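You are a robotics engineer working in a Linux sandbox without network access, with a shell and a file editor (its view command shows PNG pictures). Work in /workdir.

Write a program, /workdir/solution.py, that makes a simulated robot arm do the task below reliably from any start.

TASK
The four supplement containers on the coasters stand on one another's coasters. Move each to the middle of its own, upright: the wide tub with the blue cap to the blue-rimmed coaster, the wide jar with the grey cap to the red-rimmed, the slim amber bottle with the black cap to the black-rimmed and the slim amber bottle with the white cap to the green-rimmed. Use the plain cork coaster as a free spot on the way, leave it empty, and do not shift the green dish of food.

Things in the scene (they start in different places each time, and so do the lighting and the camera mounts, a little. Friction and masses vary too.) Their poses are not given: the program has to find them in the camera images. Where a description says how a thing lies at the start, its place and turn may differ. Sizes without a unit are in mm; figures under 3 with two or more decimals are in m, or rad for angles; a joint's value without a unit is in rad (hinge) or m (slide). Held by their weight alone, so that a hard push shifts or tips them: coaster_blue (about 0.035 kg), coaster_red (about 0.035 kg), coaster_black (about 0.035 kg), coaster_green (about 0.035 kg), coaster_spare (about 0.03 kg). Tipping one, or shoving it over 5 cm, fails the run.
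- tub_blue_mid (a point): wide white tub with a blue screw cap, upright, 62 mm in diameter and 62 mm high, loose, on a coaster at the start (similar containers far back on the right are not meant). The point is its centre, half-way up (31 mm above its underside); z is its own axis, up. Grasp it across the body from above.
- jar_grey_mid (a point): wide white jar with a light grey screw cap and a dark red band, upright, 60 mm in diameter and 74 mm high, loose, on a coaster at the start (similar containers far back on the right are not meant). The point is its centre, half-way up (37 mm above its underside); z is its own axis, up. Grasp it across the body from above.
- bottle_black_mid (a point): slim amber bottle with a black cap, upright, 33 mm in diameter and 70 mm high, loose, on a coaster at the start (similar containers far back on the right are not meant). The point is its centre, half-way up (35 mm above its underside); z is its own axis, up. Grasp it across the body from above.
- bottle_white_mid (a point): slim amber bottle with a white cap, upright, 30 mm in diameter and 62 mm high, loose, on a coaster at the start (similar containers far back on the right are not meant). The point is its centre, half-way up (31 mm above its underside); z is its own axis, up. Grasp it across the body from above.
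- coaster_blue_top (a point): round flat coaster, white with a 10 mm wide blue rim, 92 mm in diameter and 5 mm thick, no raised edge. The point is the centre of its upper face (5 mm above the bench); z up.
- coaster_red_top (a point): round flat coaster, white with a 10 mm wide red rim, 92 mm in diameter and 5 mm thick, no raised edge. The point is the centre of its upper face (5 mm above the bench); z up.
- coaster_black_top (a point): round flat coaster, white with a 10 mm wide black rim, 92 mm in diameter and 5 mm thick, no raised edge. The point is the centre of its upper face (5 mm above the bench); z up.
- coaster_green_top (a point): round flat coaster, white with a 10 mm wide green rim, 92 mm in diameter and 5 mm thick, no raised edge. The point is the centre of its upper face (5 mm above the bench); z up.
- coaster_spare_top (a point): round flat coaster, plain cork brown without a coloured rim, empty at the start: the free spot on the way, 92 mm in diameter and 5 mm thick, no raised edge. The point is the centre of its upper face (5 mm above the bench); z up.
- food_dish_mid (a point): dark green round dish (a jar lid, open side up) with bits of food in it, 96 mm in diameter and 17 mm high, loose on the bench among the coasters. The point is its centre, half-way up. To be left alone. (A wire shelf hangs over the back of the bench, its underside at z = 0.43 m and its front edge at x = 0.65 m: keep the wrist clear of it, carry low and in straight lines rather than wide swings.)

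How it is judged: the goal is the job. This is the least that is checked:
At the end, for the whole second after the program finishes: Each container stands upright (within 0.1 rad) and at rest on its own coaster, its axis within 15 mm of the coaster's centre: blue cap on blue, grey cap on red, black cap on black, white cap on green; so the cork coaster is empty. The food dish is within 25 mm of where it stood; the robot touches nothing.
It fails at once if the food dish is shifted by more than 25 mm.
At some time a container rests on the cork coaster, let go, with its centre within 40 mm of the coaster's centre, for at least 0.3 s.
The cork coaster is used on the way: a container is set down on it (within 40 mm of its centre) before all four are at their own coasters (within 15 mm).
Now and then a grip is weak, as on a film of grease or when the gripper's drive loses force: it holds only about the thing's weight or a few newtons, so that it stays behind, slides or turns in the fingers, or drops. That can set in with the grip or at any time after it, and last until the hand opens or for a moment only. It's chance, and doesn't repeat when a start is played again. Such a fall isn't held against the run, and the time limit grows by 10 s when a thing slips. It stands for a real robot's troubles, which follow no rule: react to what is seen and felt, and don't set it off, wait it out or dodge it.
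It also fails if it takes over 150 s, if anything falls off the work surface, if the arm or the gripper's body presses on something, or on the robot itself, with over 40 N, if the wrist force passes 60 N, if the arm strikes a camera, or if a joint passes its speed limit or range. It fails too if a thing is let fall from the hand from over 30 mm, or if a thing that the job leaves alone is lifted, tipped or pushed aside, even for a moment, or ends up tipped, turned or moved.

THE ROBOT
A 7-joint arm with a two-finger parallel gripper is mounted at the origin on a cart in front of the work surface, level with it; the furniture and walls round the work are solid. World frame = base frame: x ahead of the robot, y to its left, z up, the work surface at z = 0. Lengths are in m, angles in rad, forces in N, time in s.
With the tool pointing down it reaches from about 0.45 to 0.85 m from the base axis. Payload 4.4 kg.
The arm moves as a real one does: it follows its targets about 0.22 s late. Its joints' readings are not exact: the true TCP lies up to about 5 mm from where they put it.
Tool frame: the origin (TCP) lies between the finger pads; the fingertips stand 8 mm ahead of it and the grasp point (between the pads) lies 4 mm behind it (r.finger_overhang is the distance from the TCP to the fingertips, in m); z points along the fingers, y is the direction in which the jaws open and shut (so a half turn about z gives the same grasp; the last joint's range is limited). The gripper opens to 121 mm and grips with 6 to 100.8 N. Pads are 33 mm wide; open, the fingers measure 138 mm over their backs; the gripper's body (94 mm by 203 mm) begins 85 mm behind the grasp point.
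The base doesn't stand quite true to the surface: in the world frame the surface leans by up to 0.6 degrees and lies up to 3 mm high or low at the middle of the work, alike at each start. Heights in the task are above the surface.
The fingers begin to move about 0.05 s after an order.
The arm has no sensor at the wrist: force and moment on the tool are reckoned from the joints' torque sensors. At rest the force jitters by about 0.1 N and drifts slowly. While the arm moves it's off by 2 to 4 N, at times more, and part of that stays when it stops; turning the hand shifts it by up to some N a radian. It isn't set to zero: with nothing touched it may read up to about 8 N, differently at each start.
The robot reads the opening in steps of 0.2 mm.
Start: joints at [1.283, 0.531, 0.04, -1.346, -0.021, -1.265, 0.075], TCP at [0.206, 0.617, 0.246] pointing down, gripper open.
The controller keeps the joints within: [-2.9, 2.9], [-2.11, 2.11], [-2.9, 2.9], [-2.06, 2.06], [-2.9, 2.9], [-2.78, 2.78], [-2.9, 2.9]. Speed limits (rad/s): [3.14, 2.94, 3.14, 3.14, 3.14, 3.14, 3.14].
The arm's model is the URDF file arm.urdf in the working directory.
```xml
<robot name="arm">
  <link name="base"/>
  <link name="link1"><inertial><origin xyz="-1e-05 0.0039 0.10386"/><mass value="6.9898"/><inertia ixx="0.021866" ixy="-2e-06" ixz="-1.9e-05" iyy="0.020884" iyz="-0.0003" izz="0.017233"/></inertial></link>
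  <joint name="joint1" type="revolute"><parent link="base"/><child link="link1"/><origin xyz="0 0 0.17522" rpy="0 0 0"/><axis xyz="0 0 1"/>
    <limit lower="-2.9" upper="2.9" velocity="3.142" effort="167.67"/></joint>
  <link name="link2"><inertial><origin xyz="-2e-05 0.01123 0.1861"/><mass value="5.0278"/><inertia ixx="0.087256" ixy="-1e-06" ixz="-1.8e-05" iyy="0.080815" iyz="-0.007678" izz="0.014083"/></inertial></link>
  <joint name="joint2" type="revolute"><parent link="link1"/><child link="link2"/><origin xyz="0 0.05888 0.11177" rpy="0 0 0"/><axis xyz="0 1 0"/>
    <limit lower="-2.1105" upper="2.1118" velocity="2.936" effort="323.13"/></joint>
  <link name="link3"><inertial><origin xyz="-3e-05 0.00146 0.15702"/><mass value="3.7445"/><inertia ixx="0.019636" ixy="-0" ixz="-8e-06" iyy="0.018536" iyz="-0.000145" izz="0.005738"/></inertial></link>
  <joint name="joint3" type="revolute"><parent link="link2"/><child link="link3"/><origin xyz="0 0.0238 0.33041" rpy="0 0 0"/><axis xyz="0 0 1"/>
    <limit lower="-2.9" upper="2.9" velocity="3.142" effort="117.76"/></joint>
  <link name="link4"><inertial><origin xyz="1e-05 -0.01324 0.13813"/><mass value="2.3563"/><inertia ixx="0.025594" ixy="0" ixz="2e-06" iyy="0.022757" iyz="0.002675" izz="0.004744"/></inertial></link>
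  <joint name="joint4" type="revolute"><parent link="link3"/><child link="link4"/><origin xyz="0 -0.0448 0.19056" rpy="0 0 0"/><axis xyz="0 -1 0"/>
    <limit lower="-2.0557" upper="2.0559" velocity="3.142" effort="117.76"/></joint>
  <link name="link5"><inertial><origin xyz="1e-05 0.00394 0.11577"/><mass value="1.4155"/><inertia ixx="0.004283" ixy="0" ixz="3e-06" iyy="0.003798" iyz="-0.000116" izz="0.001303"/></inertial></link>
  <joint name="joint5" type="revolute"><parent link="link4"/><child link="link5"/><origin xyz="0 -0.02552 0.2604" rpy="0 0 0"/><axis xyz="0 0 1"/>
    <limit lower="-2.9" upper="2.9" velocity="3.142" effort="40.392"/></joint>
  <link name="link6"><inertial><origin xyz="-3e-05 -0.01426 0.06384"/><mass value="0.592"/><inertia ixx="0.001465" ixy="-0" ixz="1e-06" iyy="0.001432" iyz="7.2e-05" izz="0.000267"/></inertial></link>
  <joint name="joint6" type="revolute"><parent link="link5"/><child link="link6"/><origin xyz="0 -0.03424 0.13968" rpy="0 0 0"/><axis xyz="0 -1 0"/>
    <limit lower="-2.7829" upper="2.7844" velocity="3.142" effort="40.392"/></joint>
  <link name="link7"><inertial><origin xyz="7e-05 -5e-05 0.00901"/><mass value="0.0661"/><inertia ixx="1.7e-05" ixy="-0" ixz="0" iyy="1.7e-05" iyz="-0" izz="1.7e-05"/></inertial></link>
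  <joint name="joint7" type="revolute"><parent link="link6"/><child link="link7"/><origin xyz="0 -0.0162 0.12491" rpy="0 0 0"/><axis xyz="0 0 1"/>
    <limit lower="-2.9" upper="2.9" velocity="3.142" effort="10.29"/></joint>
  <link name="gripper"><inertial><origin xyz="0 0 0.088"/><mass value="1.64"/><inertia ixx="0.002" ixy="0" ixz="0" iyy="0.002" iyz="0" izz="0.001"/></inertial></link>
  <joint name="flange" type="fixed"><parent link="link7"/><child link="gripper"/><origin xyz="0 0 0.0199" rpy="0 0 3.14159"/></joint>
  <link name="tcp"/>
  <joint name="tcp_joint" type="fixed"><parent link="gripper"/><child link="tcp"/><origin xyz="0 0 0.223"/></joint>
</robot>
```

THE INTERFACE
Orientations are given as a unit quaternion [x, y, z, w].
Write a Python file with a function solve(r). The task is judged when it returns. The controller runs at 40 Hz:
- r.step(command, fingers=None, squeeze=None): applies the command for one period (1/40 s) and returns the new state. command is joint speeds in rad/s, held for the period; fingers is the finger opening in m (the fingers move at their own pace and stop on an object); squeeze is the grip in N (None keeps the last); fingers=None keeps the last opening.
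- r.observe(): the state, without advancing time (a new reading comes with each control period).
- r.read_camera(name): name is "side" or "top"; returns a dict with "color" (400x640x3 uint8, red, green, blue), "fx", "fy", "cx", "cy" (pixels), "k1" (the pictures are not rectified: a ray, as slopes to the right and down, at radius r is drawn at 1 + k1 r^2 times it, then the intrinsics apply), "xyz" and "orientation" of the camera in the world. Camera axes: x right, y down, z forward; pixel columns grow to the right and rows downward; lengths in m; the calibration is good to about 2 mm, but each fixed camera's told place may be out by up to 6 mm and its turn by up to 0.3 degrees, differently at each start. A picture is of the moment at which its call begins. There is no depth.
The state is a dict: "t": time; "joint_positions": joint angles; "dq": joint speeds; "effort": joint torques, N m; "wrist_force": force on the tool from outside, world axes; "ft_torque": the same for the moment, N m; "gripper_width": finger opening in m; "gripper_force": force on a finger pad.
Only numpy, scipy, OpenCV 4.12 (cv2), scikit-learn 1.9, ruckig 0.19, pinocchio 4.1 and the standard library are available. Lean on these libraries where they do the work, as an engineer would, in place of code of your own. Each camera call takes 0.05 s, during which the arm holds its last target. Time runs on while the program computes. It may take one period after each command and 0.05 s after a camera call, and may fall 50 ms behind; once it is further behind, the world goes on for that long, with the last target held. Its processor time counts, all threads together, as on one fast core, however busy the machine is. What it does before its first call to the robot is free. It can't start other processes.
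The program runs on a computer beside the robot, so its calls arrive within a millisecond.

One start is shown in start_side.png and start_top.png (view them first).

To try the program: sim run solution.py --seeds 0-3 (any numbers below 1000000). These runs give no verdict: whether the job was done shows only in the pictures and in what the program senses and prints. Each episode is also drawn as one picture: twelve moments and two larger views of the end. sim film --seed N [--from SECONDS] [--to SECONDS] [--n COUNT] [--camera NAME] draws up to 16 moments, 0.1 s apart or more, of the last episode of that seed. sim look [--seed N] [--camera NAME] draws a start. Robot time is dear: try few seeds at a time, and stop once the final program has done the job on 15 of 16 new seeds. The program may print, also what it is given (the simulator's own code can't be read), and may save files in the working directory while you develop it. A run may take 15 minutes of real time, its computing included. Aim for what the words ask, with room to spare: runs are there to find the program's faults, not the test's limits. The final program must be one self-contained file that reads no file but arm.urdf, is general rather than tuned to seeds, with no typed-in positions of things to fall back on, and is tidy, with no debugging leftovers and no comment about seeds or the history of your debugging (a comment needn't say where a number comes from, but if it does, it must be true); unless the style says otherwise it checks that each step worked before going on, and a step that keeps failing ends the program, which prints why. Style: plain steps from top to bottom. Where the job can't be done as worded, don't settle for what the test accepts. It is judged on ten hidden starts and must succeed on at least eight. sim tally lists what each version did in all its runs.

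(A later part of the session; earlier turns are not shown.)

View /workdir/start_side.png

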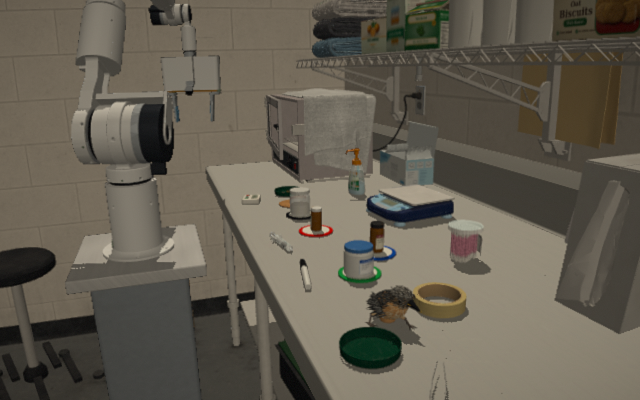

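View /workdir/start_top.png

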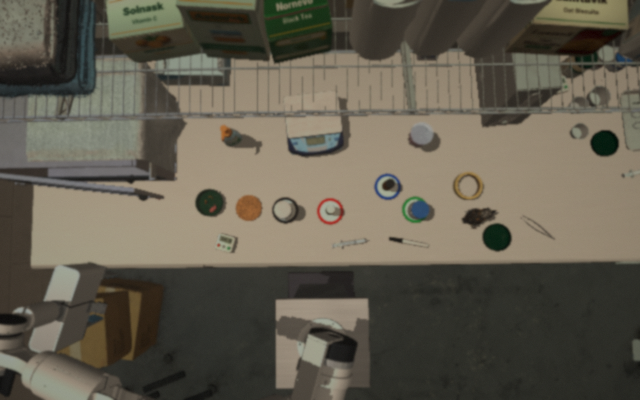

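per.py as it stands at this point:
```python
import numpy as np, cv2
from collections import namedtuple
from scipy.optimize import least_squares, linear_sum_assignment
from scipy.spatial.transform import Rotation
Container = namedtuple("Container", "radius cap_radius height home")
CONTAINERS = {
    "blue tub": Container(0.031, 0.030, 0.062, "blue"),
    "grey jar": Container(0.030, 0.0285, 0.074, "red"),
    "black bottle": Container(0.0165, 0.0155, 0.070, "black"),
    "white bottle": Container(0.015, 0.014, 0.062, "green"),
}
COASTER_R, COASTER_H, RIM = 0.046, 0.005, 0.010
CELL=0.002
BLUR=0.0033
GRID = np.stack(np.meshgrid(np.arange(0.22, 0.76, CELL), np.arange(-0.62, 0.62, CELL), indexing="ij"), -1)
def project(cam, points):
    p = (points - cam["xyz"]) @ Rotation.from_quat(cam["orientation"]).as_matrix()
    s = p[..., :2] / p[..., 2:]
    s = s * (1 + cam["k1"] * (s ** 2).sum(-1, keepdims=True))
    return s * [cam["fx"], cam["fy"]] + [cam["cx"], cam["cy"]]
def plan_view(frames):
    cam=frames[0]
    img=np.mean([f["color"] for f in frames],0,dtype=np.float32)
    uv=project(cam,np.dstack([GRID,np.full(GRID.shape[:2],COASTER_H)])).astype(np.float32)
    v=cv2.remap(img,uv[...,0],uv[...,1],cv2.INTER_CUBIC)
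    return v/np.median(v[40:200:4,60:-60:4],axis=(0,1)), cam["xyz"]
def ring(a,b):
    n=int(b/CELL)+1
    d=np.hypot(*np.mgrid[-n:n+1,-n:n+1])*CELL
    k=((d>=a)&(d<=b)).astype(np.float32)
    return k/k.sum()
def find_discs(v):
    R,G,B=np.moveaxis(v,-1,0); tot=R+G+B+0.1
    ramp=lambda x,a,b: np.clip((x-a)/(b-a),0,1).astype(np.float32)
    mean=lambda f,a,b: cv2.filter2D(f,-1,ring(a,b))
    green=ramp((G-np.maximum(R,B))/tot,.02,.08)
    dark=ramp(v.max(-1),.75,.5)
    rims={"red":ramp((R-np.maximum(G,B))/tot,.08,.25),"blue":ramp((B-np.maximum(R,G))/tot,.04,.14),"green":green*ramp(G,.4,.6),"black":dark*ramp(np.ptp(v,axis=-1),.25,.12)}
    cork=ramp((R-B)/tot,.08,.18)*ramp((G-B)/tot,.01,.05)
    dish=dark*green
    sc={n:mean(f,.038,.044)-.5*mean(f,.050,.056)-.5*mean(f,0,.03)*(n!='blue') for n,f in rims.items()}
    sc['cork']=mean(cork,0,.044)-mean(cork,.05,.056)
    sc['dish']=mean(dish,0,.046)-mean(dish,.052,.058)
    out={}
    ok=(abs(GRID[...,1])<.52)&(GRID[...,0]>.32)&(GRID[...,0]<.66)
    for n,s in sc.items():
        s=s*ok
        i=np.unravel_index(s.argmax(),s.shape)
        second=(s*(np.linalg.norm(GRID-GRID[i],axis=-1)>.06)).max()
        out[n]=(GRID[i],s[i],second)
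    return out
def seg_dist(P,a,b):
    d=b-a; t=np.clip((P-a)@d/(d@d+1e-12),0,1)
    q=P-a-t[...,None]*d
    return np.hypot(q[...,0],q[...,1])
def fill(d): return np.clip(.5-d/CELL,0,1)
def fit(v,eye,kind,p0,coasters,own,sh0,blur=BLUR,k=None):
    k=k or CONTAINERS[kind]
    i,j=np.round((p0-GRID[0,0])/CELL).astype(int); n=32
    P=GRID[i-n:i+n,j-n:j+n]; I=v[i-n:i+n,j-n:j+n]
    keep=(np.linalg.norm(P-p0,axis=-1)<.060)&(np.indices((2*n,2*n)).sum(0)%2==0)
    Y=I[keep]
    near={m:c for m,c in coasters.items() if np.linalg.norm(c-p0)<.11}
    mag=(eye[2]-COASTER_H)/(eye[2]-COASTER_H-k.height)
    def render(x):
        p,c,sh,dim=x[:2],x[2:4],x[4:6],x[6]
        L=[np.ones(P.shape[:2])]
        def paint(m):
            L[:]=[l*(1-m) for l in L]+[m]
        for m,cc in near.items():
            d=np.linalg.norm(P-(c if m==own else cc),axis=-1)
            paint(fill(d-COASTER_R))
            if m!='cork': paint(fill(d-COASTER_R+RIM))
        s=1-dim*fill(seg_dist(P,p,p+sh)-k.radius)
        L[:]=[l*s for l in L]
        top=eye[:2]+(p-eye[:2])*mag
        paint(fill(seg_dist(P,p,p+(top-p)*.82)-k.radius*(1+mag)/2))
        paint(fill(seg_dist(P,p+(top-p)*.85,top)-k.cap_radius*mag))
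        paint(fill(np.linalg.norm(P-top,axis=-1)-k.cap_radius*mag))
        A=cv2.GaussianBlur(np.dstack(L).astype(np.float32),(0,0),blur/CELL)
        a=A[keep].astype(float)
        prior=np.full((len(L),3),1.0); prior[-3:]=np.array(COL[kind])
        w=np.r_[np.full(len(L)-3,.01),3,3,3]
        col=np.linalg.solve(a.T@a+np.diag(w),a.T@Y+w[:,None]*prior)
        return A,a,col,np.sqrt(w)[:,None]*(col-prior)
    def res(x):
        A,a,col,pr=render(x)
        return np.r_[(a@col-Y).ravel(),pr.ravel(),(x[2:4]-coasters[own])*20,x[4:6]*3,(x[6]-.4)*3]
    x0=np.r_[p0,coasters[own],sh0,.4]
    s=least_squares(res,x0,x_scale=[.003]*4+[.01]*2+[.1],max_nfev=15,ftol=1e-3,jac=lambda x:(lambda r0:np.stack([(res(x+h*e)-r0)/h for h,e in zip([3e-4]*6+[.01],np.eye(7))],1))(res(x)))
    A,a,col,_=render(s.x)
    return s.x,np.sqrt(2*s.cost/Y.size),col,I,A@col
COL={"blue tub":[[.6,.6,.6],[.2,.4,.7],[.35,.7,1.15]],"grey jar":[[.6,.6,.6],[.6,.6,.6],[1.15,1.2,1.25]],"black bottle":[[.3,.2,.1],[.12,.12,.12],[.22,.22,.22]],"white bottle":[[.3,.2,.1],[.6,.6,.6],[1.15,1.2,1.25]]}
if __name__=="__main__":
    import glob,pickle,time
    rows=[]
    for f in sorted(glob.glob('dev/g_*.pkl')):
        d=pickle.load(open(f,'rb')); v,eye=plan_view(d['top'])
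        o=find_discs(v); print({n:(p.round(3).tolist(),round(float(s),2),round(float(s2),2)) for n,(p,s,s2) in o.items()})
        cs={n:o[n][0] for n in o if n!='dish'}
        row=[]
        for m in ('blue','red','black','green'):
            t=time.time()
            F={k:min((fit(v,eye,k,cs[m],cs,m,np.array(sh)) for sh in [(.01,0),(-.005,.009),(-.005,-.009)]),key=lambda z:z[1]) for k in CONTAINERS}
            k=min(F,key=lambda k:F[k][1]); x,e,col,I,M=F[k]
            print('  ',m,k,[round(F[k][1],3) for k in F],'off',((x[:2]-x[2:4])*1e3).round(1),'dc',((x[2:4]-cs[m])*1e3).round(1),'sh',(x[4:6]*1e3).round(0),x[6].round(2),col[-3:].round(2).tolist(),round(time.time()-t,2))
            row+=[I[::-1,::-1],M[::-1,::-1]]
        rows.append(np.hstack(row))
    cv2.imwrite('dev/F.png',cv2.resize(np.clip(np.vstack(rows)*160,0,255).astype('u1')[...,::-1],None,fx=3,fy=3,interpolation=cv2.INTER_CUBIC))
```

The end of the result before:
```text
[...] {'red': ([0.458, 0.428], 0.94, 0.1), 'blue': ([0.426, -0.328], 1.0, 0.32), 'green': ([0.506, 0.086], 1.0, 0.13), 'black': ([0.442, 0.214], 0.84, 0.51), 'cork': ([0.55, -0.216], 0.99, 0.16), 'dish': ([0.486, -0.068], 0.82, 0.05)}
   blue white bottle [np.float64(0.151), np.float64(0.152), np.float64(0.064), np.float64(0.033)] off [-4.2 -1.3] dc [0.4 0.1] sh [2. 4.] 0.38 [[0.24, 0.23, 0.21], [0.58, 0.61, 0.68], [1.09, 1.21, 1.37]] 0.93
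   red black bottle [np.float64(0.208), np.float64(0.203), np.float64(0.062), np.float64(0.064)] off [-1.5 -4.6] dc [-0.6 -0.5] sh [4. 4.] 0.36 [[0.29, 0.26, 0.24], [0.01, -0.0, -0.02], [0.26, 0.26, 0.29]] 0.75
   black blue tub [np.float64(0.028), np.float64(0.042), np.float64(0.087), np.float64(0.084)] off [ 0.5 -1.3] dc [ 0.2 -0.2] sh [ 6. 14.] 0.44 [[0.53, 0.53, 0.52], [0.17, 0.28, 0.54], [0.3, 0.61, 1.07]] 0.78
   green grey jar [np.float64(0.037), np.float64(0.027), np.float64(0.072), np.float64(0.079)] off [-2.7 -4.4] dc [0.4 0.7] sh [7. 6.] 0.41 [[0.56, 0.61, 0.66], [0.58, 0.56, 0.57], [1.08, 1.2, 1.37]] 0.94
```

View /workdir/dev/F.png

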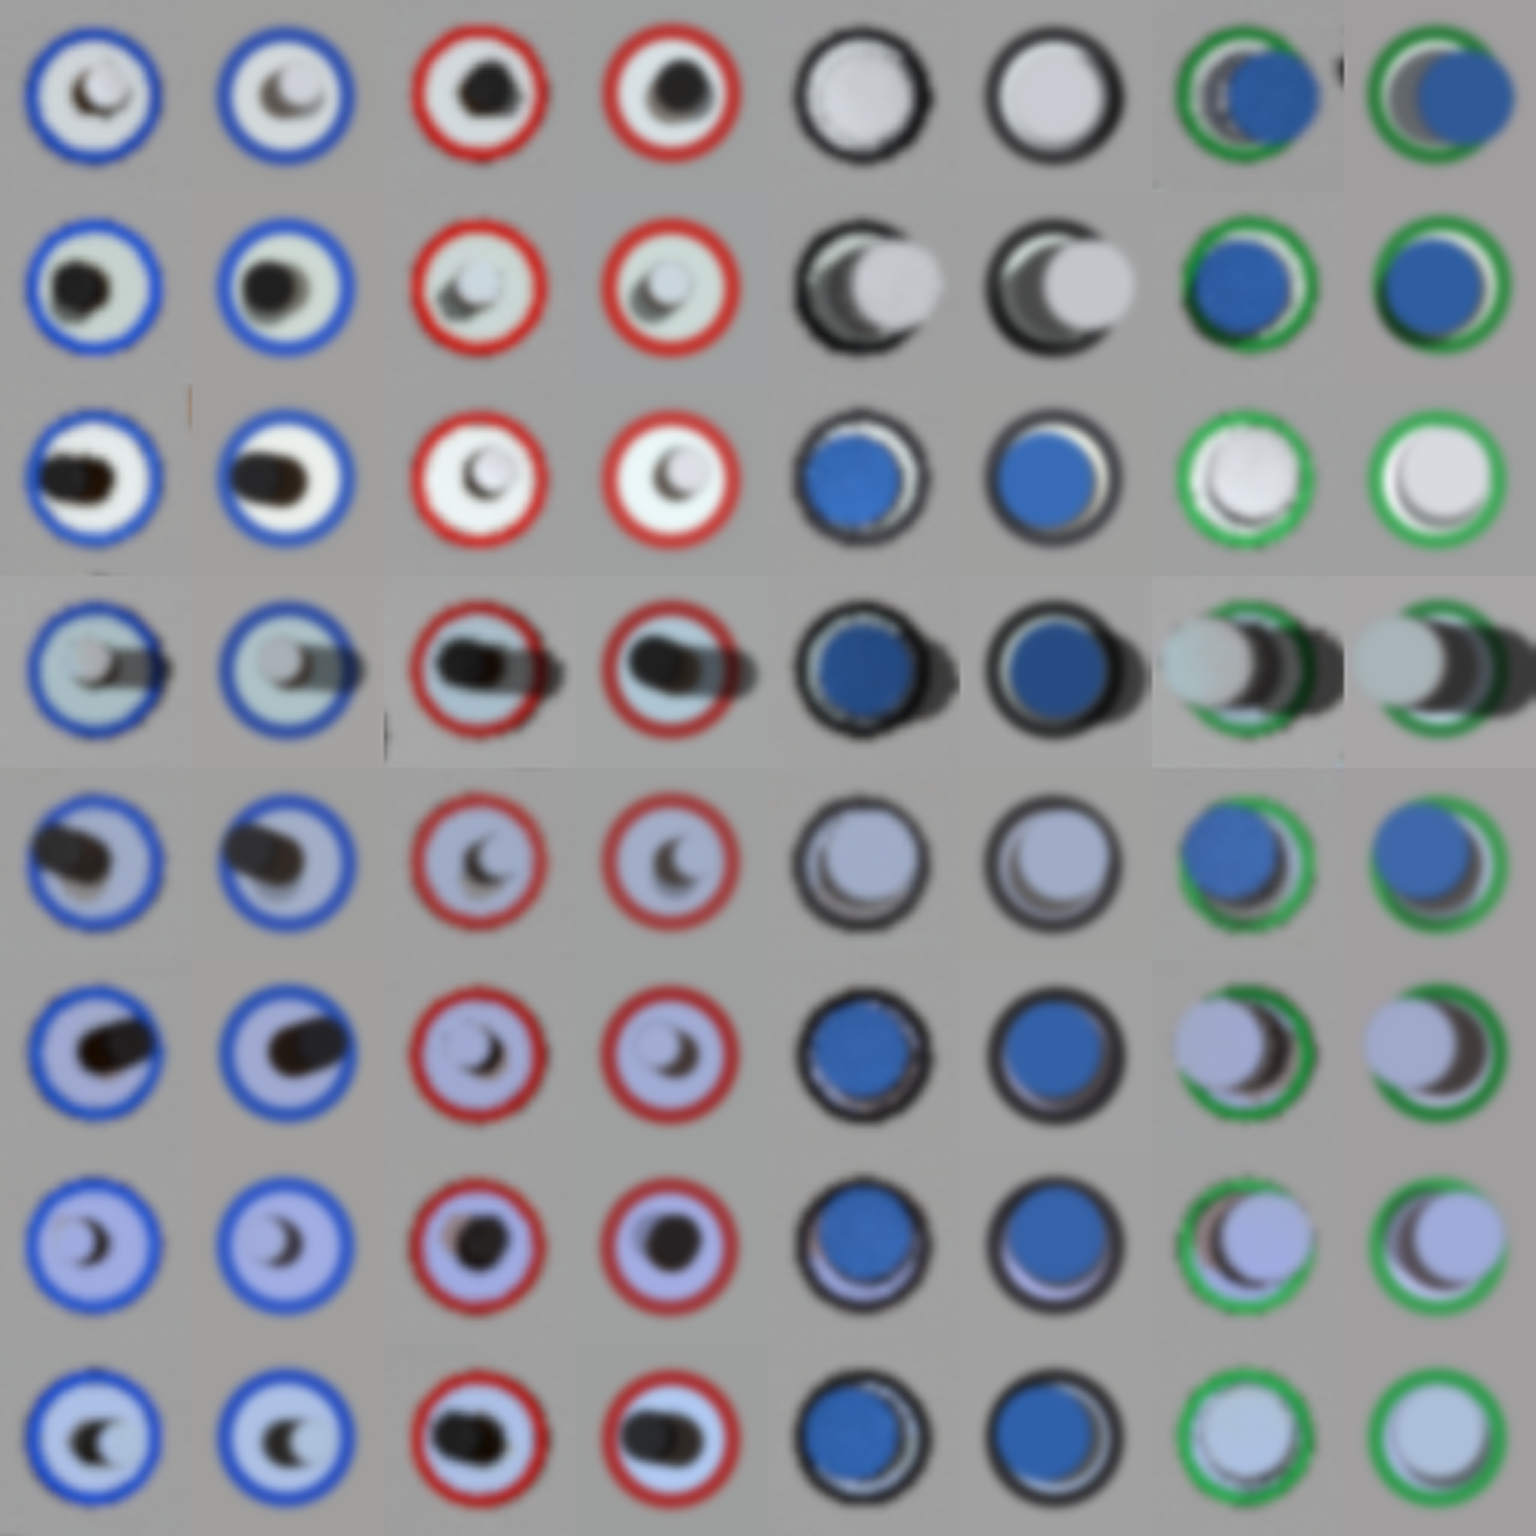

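```bash
cd /workdir; cat > tune.py <<'E'
from per import *
import glob,pickle
S=[]
for f in sorted(glob.glob('dev/g_*.pkl')):
    d=pickle.load(open(f,'rb')); v,eye=plan_view(d['top'])
    o=find_discs(v); cs={n:o[n][0] for n in o if n!='dish'}
    for m in ('blue','red','black','green'):
        F={k:fit(v,eye,k,cs[m],cs,m,np.array([.01,0])) for k in CONTAINERS}
        k=min(F,key=lambda k:F[k][1]); S.append((v,eye,k,F[k][0],cs,m))
for b in (.0022,.0026,.003,.0033): print(b,np.mean([fit(v,e,k,x[:2],cs,m,x[4:6],b)[1] for v,e,k,x,cs,m in S]))
for K,c in CONTAINERS.items():
  for dr in (-.001,0,.001):
    print(K,dr,[np.mean([fit(v,e,k,x[:2],cs,m,x[4:6],.0027,c._replace(radius=c.radius+dr,cap_radius=c.cap_radius+dc))[1] for v,e,k,x,cs,m in S if k==K]).round(4).item() for dc in (-.002,-.001,0,.001)])
E
OMP_NUM_THREADS=1 python tune.py
cat > probe.py <<'E'
import sys; sys.path.insert(0,'/workdir')
E
cat per.py | sed '/^if __name__/,$d' > probe.py; cat >> probe.py <<'E'
import pinocchio as pin, pickle
M=pin.buildModelFromUrdf('arm.urdf');D=M.createData();FID=M.getFrameId('tcp')
def fk(q):
    pin.framesForwardKinematics(M,D,q);return D.oMf[FID].copy()
def ik(q,p,yaw):
    q=q.copy(); R=pin.rpy.rpyToMatrix(np.pi,0,yaw)
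    q[2]+=np.clip(np.interp(np.hypot(*p[:2]),[.40,.52,.62],[-1.1,-.1,0])-q[2],-.03,.03)
    for i in range(4):
        T=fk(q);e=np.r_[p-T.translation,pin.log3(R@T.rotation.T)]
        J=pin.computeFrameJacobian(M,D,q,FID,pin.LOCAL_WORLD_ALIGNED);k=[0,1,3,4,5,6]
        q[k]+=np.linalg.solve(J[:,k],e)
    return q
def solve(r):
    s=r.observe(); S=dict(q=s['joint_positions'].copy()); T=fk(S['q']); S['p']=np.r_[T.translation,np.arctan2(T.rotation[1,0],T.rotation[0,0])]
    log=[];pics=[]
    def step(**k):
        q=ik(S['q'],S['p'][:3],S['p'][3]); s=r.step((q-S['q'])*40,**k);S['q']=q
        log.append(np.r_[s['t'],S['p'],fk(s['joint_positions']).translation,s['wrist_force'],s['gripper_width'],s['gripper_force']]);return s
    def go(p,T,w=.6):
        a=S['p'].copy();n=int(T*40)
        for i in range(1,n+1):
            u=i/n;S['p']=a+(np.array(p)-a)*(10*u**3-15*u**4+6*u**5);step()
        for i in range(int(w*40)):step()
    def grip(w,f,T=1.):
        for i in range(int(T*40)): s=step(fingers=w,squeeze=f)
        return s
    def snap(): pics.append((r.read_camera('top'),r.read_camera('side')))
    v,eye=plan_view([r.read_camera('top')]);o=find_discs(v);cs={n:o[n][0] for n in o if n!='dish'}
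    for m in ('blue','red','black','green'):
        F={k:fit(v,eye,k,cs[m],cs,m,np.array([.01,0])) for k in CONTAINERS}
        k=min(F,key=lambda k:F[k][1]);x,y=F[k][0][:2];c=CONTAINERS[k];top=c.height+.005;Y=np.pi/2
        go([x,y,.13,Y],2.5,.2);grip(2*c.radius+.04,20,.5)
        for dep in (.006,.012,.018,.024,.036):
            go([x,y,top-dep+.008,Y],.9 if dep==.006 else .4,.4);s=grip(0,20,.8);print(k,dep,round(s['gripper_width'],4),round(s['gripper_force'],1),(fk(s['joint_positions']).translation-S['p'][:3]).round(4),s['wrist_force'].round(1))
            if dep<.03:grip(2*c.radius+.02,20,.4)
        z=S['p'][2];go([x,y,z+.02,Y],.8);snap();go([x,y,z+.003,Y],.8);go([x,y,z-.002,Y],1.);grip(2*c.radius+.04,20,.6);go([x,y,.13,Y],1,0)
    go([.58,-.3,.13,Y],2.5);snap();go([.58,0.,.13,Y],1.5);snap();go([.42,.0,.13,Y],2.5);snap();go([.3,.5,.2,Y],2.5);snap()
    pickle.dump((np.array(log),pics),open('dev/probe.pkl','wb'))
E
sim run probe.py --seeds 0
```

```text
0.0022 0.04573113296793875
0.0026 0.04075532709644239
0.003 0.03782265930668223
0.0033 0.03709290918554437
blue tub -0.001 [0.0323, 0.0319, 0.034, 0.0397]
blue tub 0 [0.0321, 0.0319, 0.0344, 0.04]
blue tub 0.001 [0.0344, 0.0341, 0.0371, 0.042]
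grey jar -0.001 [0.0457, 0.0414, 0.0399, 0.043]
grey jar 0 [0.0475, 0.043, 0.0413, 0.0438]
grey jar 0.001 [0.0501, 0.0448, 0.0433, 0.046]
black bottle -0.001 [0.0425, 0.0434, 0.0447, 0.0491]
black bottle 0 [0.0457, 0.0471, 0.0491, 0.0534]
black bottle 0.001 [0.0557, 0.0562, 0.0575, 0.0601]
white bottle -0.001 [0.0367, 0.0336, 0.0328, 0.0324]
white bottle 0 [0.0425, 0.0375, 0.0345, 0.0335]
white bottle 0.001 [0.0509, 0.045, 0.0402, 0.0373]
seed 0: ran (92.25 s, 1.5 s of it while the program computed)
  peaks (forces smoothed over 0.04 s; joint_speed as a share of its limit): {'wrist_N': 31.07, 'joint_speed': 0.83}
  printed:
    white bottle 0.006 0.0246 19.8 [ 0.0005 -0.0002  0.0002] [ 0.1  3.3 -4.8]
    white bottle 0.012 0.0267 12.9 [ 0.0004 -0.0002  0.0003] [-0.2  4.6 -1.7]
    white bottle 0.018 0.028 20.0 [ 0.0004 -0.0002  0.0002] [ 0.4  3.4 -4.8]
    white bottle 0.024 0.0286 20.0 [ 0.0004 -0.0003  0.0003] [-0.2  4.  -5.1]
    white bottle 0.036 0.029 20.0 [ 0.0004 -0.0003  0.0003] [ 0.4  3.2 -2.6]
    black bottle 0.006 0.0274 19.7 [ 0.0005 -0.0001  0.0002] [ 0.1  4.5 -4.7]
    black bottle 0.012 0.0294 19.6 [ 0.0004 -0.0001  0.0002] [ 0.6  3.4 -5. ]
    black bottle 0.018 0.0314 10.1 [ 0.0004 -0.0001  0.0003] [ 1.   4.  -3.7]
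    black bottle 0.024 0.0317 20.0 [ 0.0004 -0.0002  0.0002] [ 0.9  3.5 -3.5]
    black bottle 0.036 0.032 20.0 [ 0.0005 -0.0002  0.0003] [ 0.2  3.2 -2.2]
    grey jar 0.006 0.0554 20.0 [ 0.0005 -0.      0.0002] [ 0.6  3.9 -4.1]
    grey jar 0.012 0.056 20.0 [ 0.0005 -0.      0.0002] [ 0.3  3.7 -2.5]
    grey jar 0.018 0.0562 19.7 [0.0005 0.     0.0002] [ 0.9  3.8 -2.6]
    grey jar 0.024 0.0568 20.0 [ 0.0005 -0.      0.0002] [ 0.6  4.1 -2.4]
    grey jar 0.036 0.0574 20.0 [0.0005 0.0001 0.0002] [ 1.2  3.5 -0.6]
    blue tub 0.006 0.056 19.0 [ 0.0003 -0.0004  0.0002] [ 0.2  3.5 -4. ]
    blue tub 0.012 0.0579 20.0 [ 0.0003 -0.0004  0.0002] [ 1.4  3.6 -5. ]
    blue tub 0.018 0.0582 19.0 [ 0.0003 -0.0003  0.0002] [-0.2  3.4 -4.4]
    blue tub 0.024 0.0589 20.0 [ 0.0003 -0.0004  0.0003] [ 0.3  3.9 -2.9]
    blue tub 0.036 0.0592 20.0 [ 0.0004 -0.0004  0.0003] [ 1.1  3.8 -3.7]
seed 0 drawn, picture: /workdir/pics/film_9_0.png
1 run
```

View /workdir/pics/film_9_0.png

```bash
cd /workdir; python -c "import matplotlib" ; cat > pl.py <<'E'
import numpy as np,cv2
def plot(t,series,path,W=1800,H=150):
    ims=[]
    for n,y in series:
        im=np.full((H,W,3),255,'u1');y=np.array(y).reshape(len(t),-1);lo,hi=y.min(),y.max()+1e-9
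        for s in np.arange(np.ceil(t[0]),t[-1]):
            x=int((s-t[0])/(t[-1]-t[0])*(W-1));cv2.line(im,(x,0),(x,H),(225,)*3)
            if t[-1]-t[0]<30 or s%5==0: cv2.putText(im,'%d'%s,(x,H-3),0,.4,(0,0,0))
        for j in range(y.shape[1]):
            cv2.polylines(im,[np.c_[(t-t[0])/(t[-1]-t[0])*(W-1),H-5-(y[:,j]-lo)/(hi-lo)*(H-10)].astype('i4')],False,[(0,0,220),(0,150,0),(220,0,0)][j%3])
        cv2.putText(im,'%s %.4f..%.4f'%(n,lo,hi),(5,14),0,.5,(0,0,0));im[-1]=0;ims.append(im)
    cv2.imwrite(path,np.vstack(ims))
E
cat > a.py <<'E'
import pickle,numpy as np,cv2
from pl import plot
L,P=pickle.load(open('dev/probe.pkl','rb'))
m=L[:,0]<45
plot(L[m,0],[('z',L[m][:,[3,7]]),('F',L[m,8:10]),('Fz',L[m,10]),('w',L[m,11]),('gf',L[m,12])],'dev/P.png',H=200)
cv2.imwrite('dev/Q.png',np.vstack([np.hstack([P[i][k]['color'] for i in ii]) for ii in [(0,2,3),(4,5,6)] for k in (0,1)])[...,::-1])
for t0 in (13.2,):
  for l in L[(L[:,0]>t0)&(L[:,0]<t0+4)][::2]: print(np.round(l[[0,3,7,8,9,10,11,12]],4).tolist())
E
python a.py
```

View /workdir/dev/P.png

View /workdir/dev/Q.png

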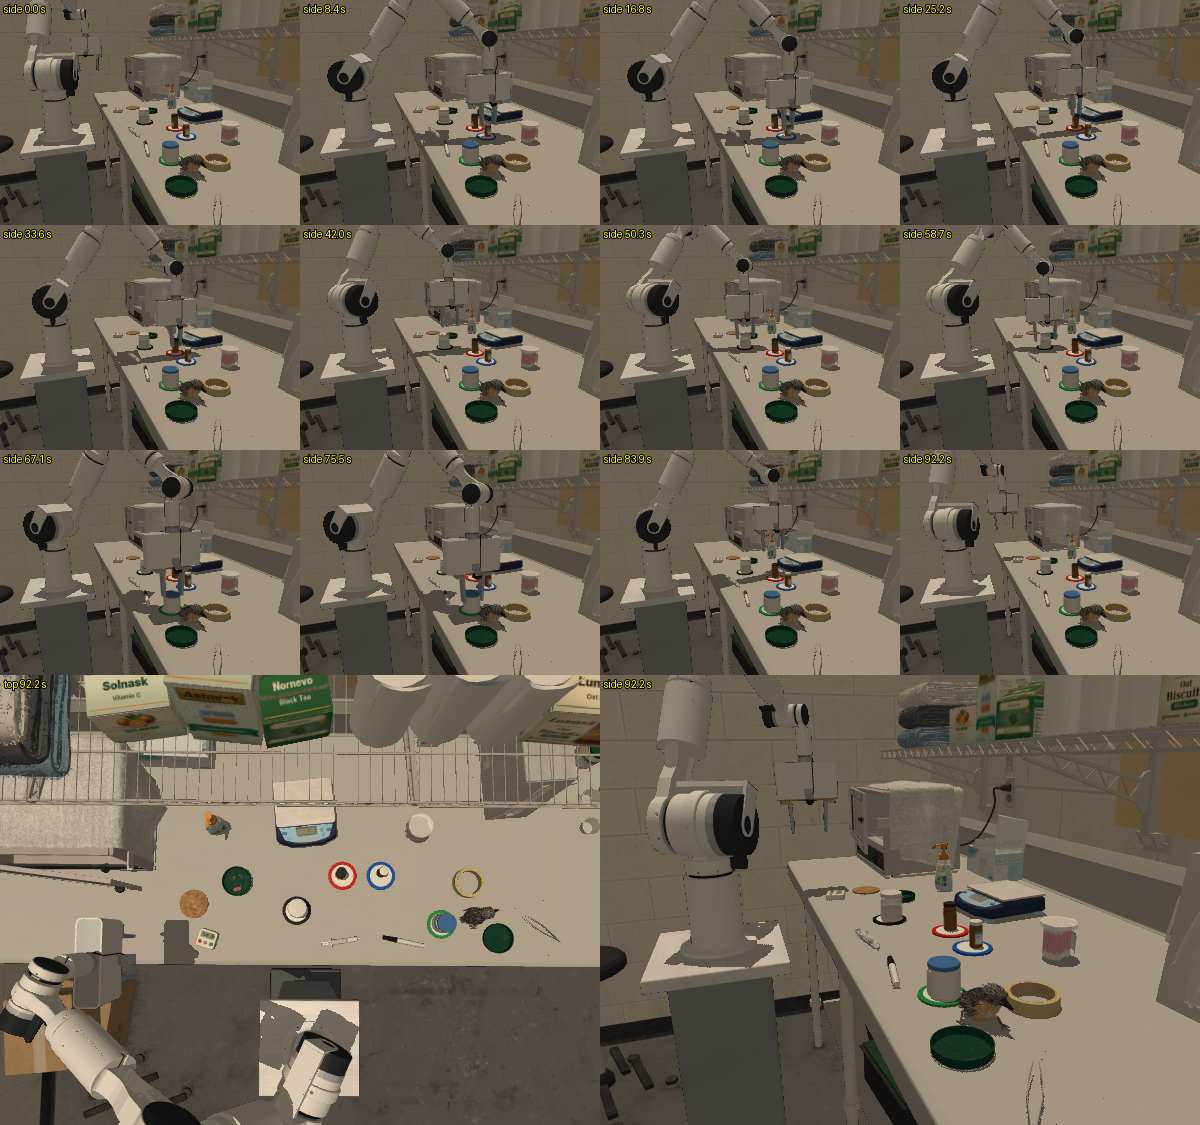

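```text
[13.225, 0.039, 0.0393, 1.1364, 3.0588, -4.5585, 0.036, 0.0]
[13.275, 0.039, 0.0393, 0.732, 3.0903, -3.2642, 0.029, 20.1746]
[13.325, 0.039, 0.0393, 0.59, 2.9178, -3.6477, 0.029, 19.9892]
[13.375, 0.039, 0.0393, 0.6756, 3.0801, -3.5159, 0.029, 19.9896]
[13.425, 0.039, 0.0393, 0.4896, 3.1192, -3.4591, 0.029, 19.9899]
[13.475, 0.039, 0.0393, 0.4043, 3.0355, -3.5252, 0.029, 19.9897]
[13.525, 0.039, 0.0393, 0.5196, 3.0563, -3.3348, 0.029, 19.9896]
[13.575, 0.039, 0.0393, 0.4934, 3.0378, -3.5482, 0.029, 19.9896]
[13.625, 0.039, 0.0393, 0.4531, 3.0451, -3.4706, 0.029, 19.9896]
[13.675, 0.039, 0.0393, 0.4166, 3.1465, -3.4817, 0.029, 19.9896]
[13.725, 0.039, 0.0393, 0.2981, 2.984, -3.4563, 0.029, 19.9898]
[13.775, 0.039, 0.0393, 0.4492, 3.1063, -3.4906, 0.029, 19.9897]
[13.825, 0.039, 0.0393, 0.4915, 3.1367, -3.3091, 0.029, 19.9901]
[13.875, 0.039, 0.0393, 0.2739, 3.3672, -2.0596, 0.029, 19.9925]
[13.925, 0.0391, 0.0393, 0.3337, 3.3023, -1.8788, 0.029, 19.9917]
[13.975, 0.0396, 0.0393, 0.1019, 3.3702, -1.9275, 0.029, 19.9922]
[14.025, 0.0405, 0.0393, 0.2849, 3.4189, -2.022, 0.029, 19.9925]
[14.075, 0.0418, 0.0393, 0.2904, 3.4001, -2.0891, 0.029, 19.992]
[14.125, 0.0435, 0.0393, 0.2238, 3.4416, -2.1298, 0.029, 19.9919]
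[14.175, 0.0456, 0.0394, 0.7954, 3.3051, -5.0469, 0.029, 19.9862]
[14.225, 0.0478, 0.0399, 0.1486, 4.0858, -5.7052, 0.029, 19.9867]
[14.275, 0.0502, 0.041, 0.2104, 3.5248, -7.2359, 0.029, 19.9873]
[14.325, 0.0524, 0.0428, 0.5819, 3.3907, -7.8805, 0.029, 19.987]
[14.375, 0.0545, 0.0449, 0.4404, 3.4995, -7.3067, 0.029, 19.9877]
[14.425, 0.0562, 0.0473, 0.1116, 3.1449, -7.6661, 0.029, 19.9869]
[14.475, 0.0575, 0.0498, 0.8114, 3.4584, -7.6886, 0.029, 19.9872]
[14.525, 0.0584, 0.052, 0.1781, 3.7975, -7.1944, 0.029, 19.9867]
[14.575, 0.0589, 0.0541, 0.5241, 3.6141, -7.6153, 0.029, 19.9876]
[14.625, 0.059, 0.0557, 0.5049, 3.3321, -8.0799, 0.029, 19.9871]
[14.675, 0.059, 0.057, 1.1852, 4.7357, -8.3791, 0.029, 19.987]
[14.725, 0.059, 0.0579, 0.0644, 3.8892, -7.9203, 0.029, 19.9869]
[14.775, 0.059, 0.0584, 0.8369, 4.1991, -8.1136, 0.029, 19.9875]
[14.825, 0.059, 0.0587, 0.8205, 3.7553, -7.7623, 0.029, 19.9865]
[14.875, 0.059, 0.0588, 0.9736, 3.4585, -7.7378, 0.029, 19.9872]
[14.925, 0.059, 0.0589, 1.0972, 3.3701, -8.0477, 0.029, 19.9873]
[14.975, 0.059, 0.0589, 0.8911, 3.5962, -7.9864, 0.029, 19.9869]
[15.025, 0.059, 0.0589, 0.7773, 3.7006, -7.8262, 0.029, 19.987]
[15.075, 0.059, 0.059, 0.6237, 3.2769, -7.515, 0.029, 19.987]
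[15.125, 0.059, 0.059, 0.2381, 3.523, -7.3886, 0.029, 19.9868]
[15.175, 0.059, 0.059, 0.2199, 3.2524, -7.3392, 0.029, 19.9869]
[15.225, 0.059, 0.0591, 0.2559, 3.2534, -7.1057, 0.029, 19.9864]
[15.375, 0.059, 0.0592, 0.3795, 3.0592, -7.4878, 0.029, 19.986]
[15.425, 0.0589, 0.0592, 0.4257, 3.0133, -7.4667, 0.029, 19.9867]
[15.475, 0.0585, 0.0592, 0.2216, 3.0351, -7.6042, 0.029, 19.9868]
[15.525, 0.0578, 0.0592, 0.1418, 3.0188, -7.6638, 0.029, 19.9873]
[15.575, 0.0566, 0.0592, 0.2194, 2.966, -7.4088, 0.029, 19.9866]
[15.625, 0.0552, 0.0592, 0.3583, 3.158, -7.6319, 0.029, 19.9867]
[15.675, 0.0534, 0.0591, 0.192, 3.375, -7.2424, 0.029, 19.9874]
[15.725, 0.0515, 0.0586, 1.2694, 4.0038, -6.6997, 0.029, 19.9871]
[15.775, 0.0495, 0.0577, 0.1878, 4.3112, -7.1143, 0.029, 19.987]
[15.825, 0.0476, 0.0562, -0.6336, 3.4347, -6.2788, 0.029, 19.9869]
[15.875, 0.0458, 0.0543, 0.1298, 4.608, -5.5696, 0.029, 19.9871]
[15.925, 0.0444, 0.0523, 0.7615, 5.2859, -6.4753, 0.029, 19.9875]
[15.975, 0.0432, 0.0502, 0.8007, 4.6755, -5.7938, 0.029, 19.9869]
[16.025, 0.0425, 0.0483, 1.1161, 3.0908, -5.4031, 0.029, 19.9866]
[16.075, 0.0421, 0.0466, 0.9377, 4.0321, -5.6159, 0.029, 19.9866]
[16.125, 0.042, 0.0452, -0.0759, 4.1088, -5.8048, 0.029, 19.9869]
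[16.175, 0.042, 0.0441, 0.9124, 3.7317, -6.0887, 0.029, 19.9866]
[16.225, 0.042, 0.0433, 0.702, 3.7867, -5.0597, 0.029, 19.987]
[16.275, 0.042, 0.0429, 0.5748, 3.8921, -4.8316, 0.029, 19.987]
[16.325, 0.042, 0.0426, -0.4969, 3.6784, -4.6772, 0.029, 19.9874]
[16.375, 0.042, 0.0425, -0.5633, 3.5794, -4.7802, 0.029, 19.9875]
[16.425, 0.042, 0.0425, -0.35, 3.79, -5.1266, 0.029, 19.987]
[16.475, 0.042, 0.0425, 0.1171, 3.9381, -5.1203, 0.029, 19.987]
[16.525, 0.042, 0.0424, 0.097, 3.7634, -5.1356, 0.029, 19.9867]
[16.575, 0.042, 0.0424, 0.2268, 3.8126, -5.1872, 0.029, 19.9867]
[16.625, 0.042, 0.0424, -0.0097, 3.956, -5.213, 0.029, 19.9871]
[16.675, 0.042, 0.0423, 0.0789, 3.9572, -5.3079, 0.029, 19.9871]
[16.725, 0.042, 0.0423, -0.0125, 4.1039, -5.5674, 0.029, 19.9865]
[16.775, 0.042, 0.0423, 0.065, 4.0429, -5.5864, 0.029, 19.9866]
[16.825, 0.042, 0.0422, 0.1549, 3.955, -5.686, 0.029, 19.9874]
[16.875, 0.0419, 0.0422, 0.2418, 4.0455, -5.5426, 0.029, 19.987]
[16.925, 0.0418, 0.0422, 0.3506, 3.8011, -5.5755, 0.029, 19.9873]
[16.975, 0.0416, 0.0422, 0.1456, 3.6929, -5.5702, 0.029, 19.9866]
[17.025, 0.0413, 0.0422, 0.1676, 3.6963, -5.3064, 0.029, 19.9876]
[17.075, 0.041, 0.0421, 0.3951, 4.269, -4.9914, 0.029, 19.9867]
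[17.125, 0.0406, 0.0419, 0.2842, 3.7741, -4.8781, 0.029, 19.9862]
[17.175, 0.0402, 0.0417, 0.1878, 3.8551, -5.2962, 0.029, 19.9867]
Traceback (most recent call last):
  File "<string>", line 1, in <module>
    import matplotlib
ModuleNotFoundError: No module named 'matplotlib'
```

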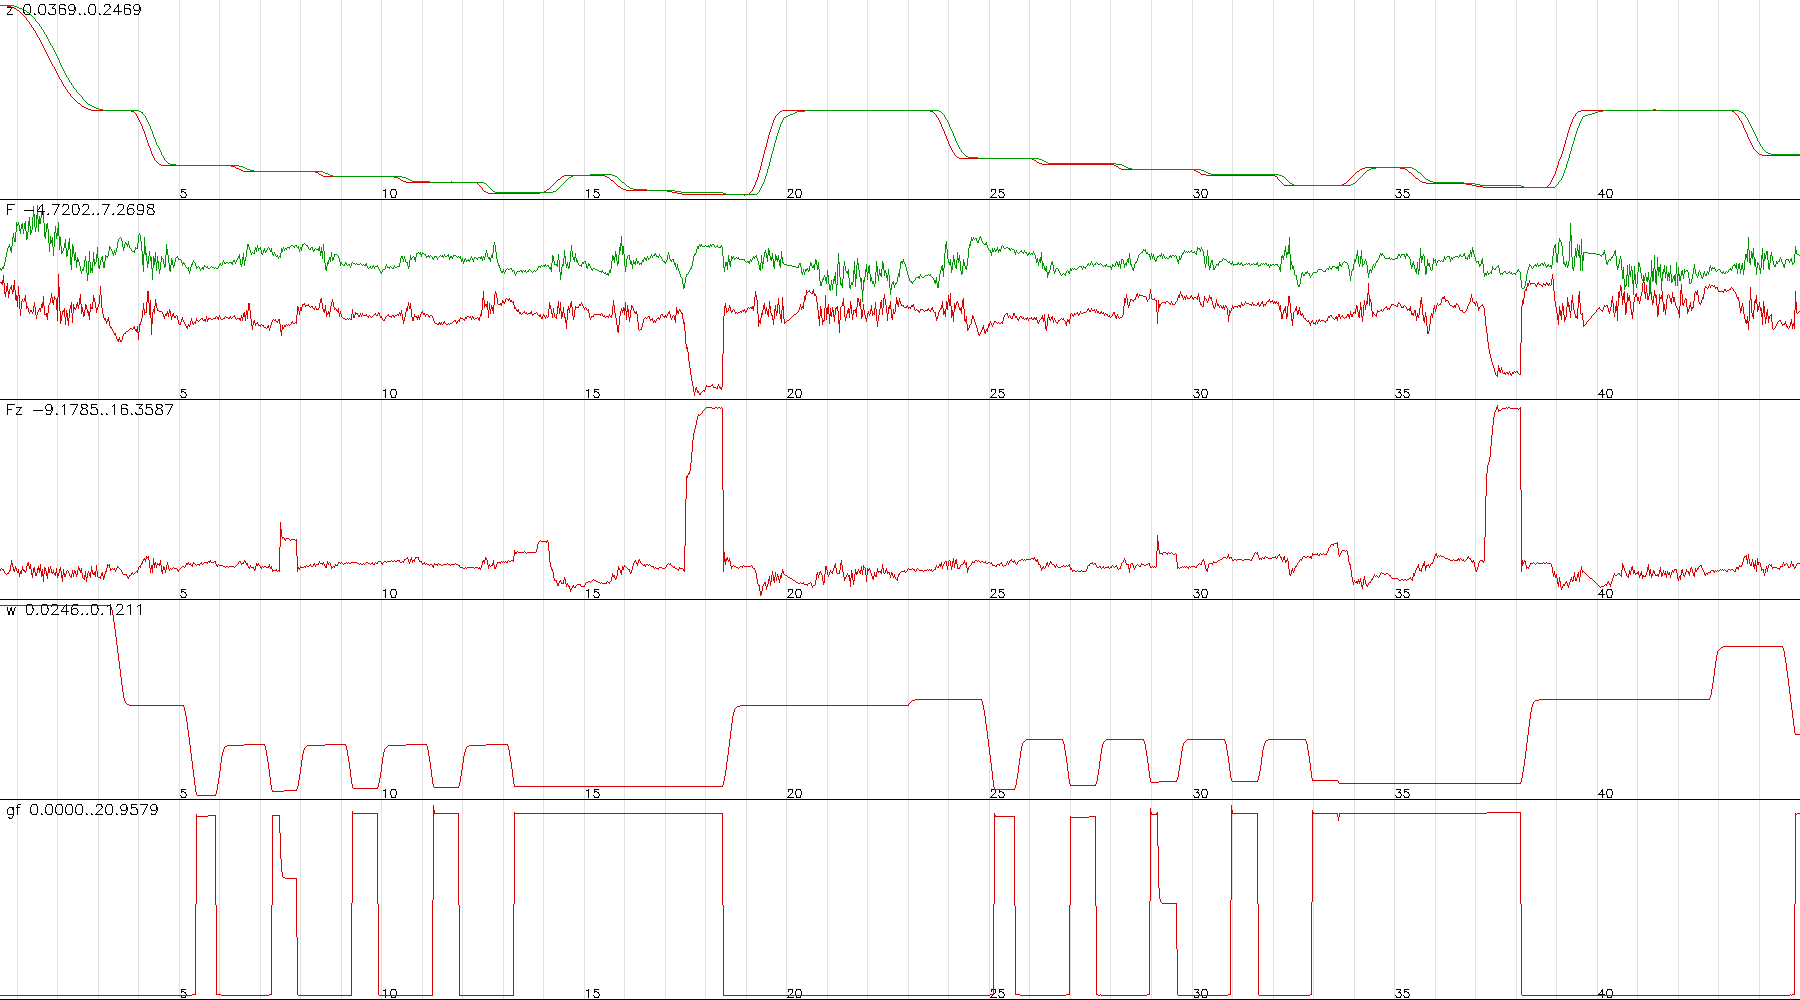

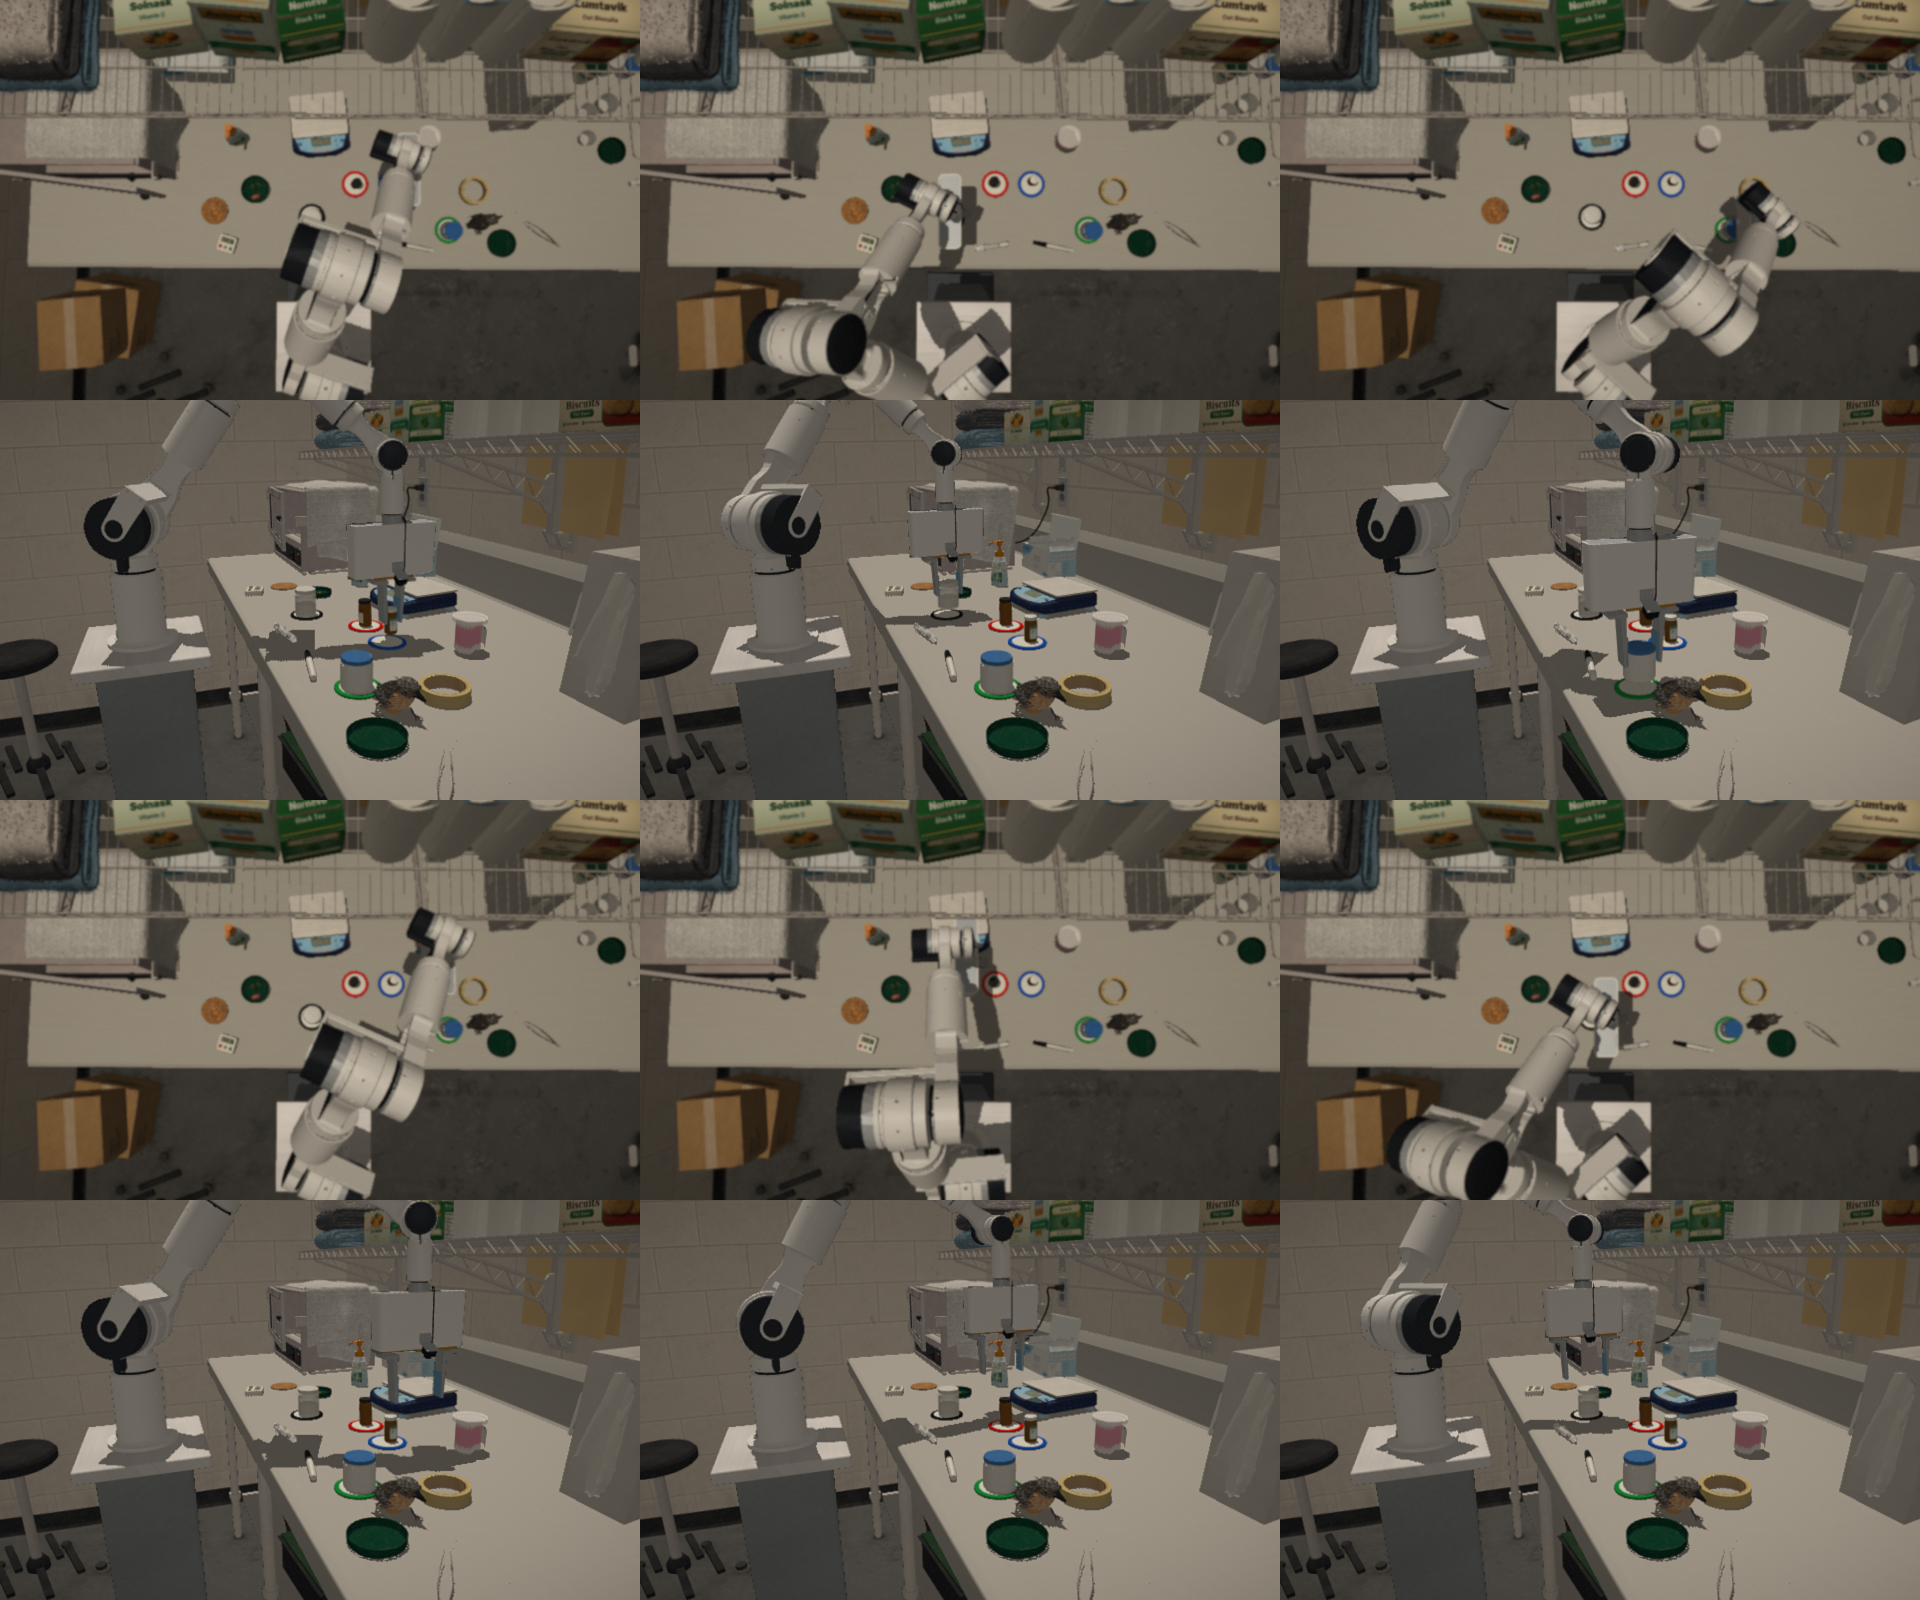

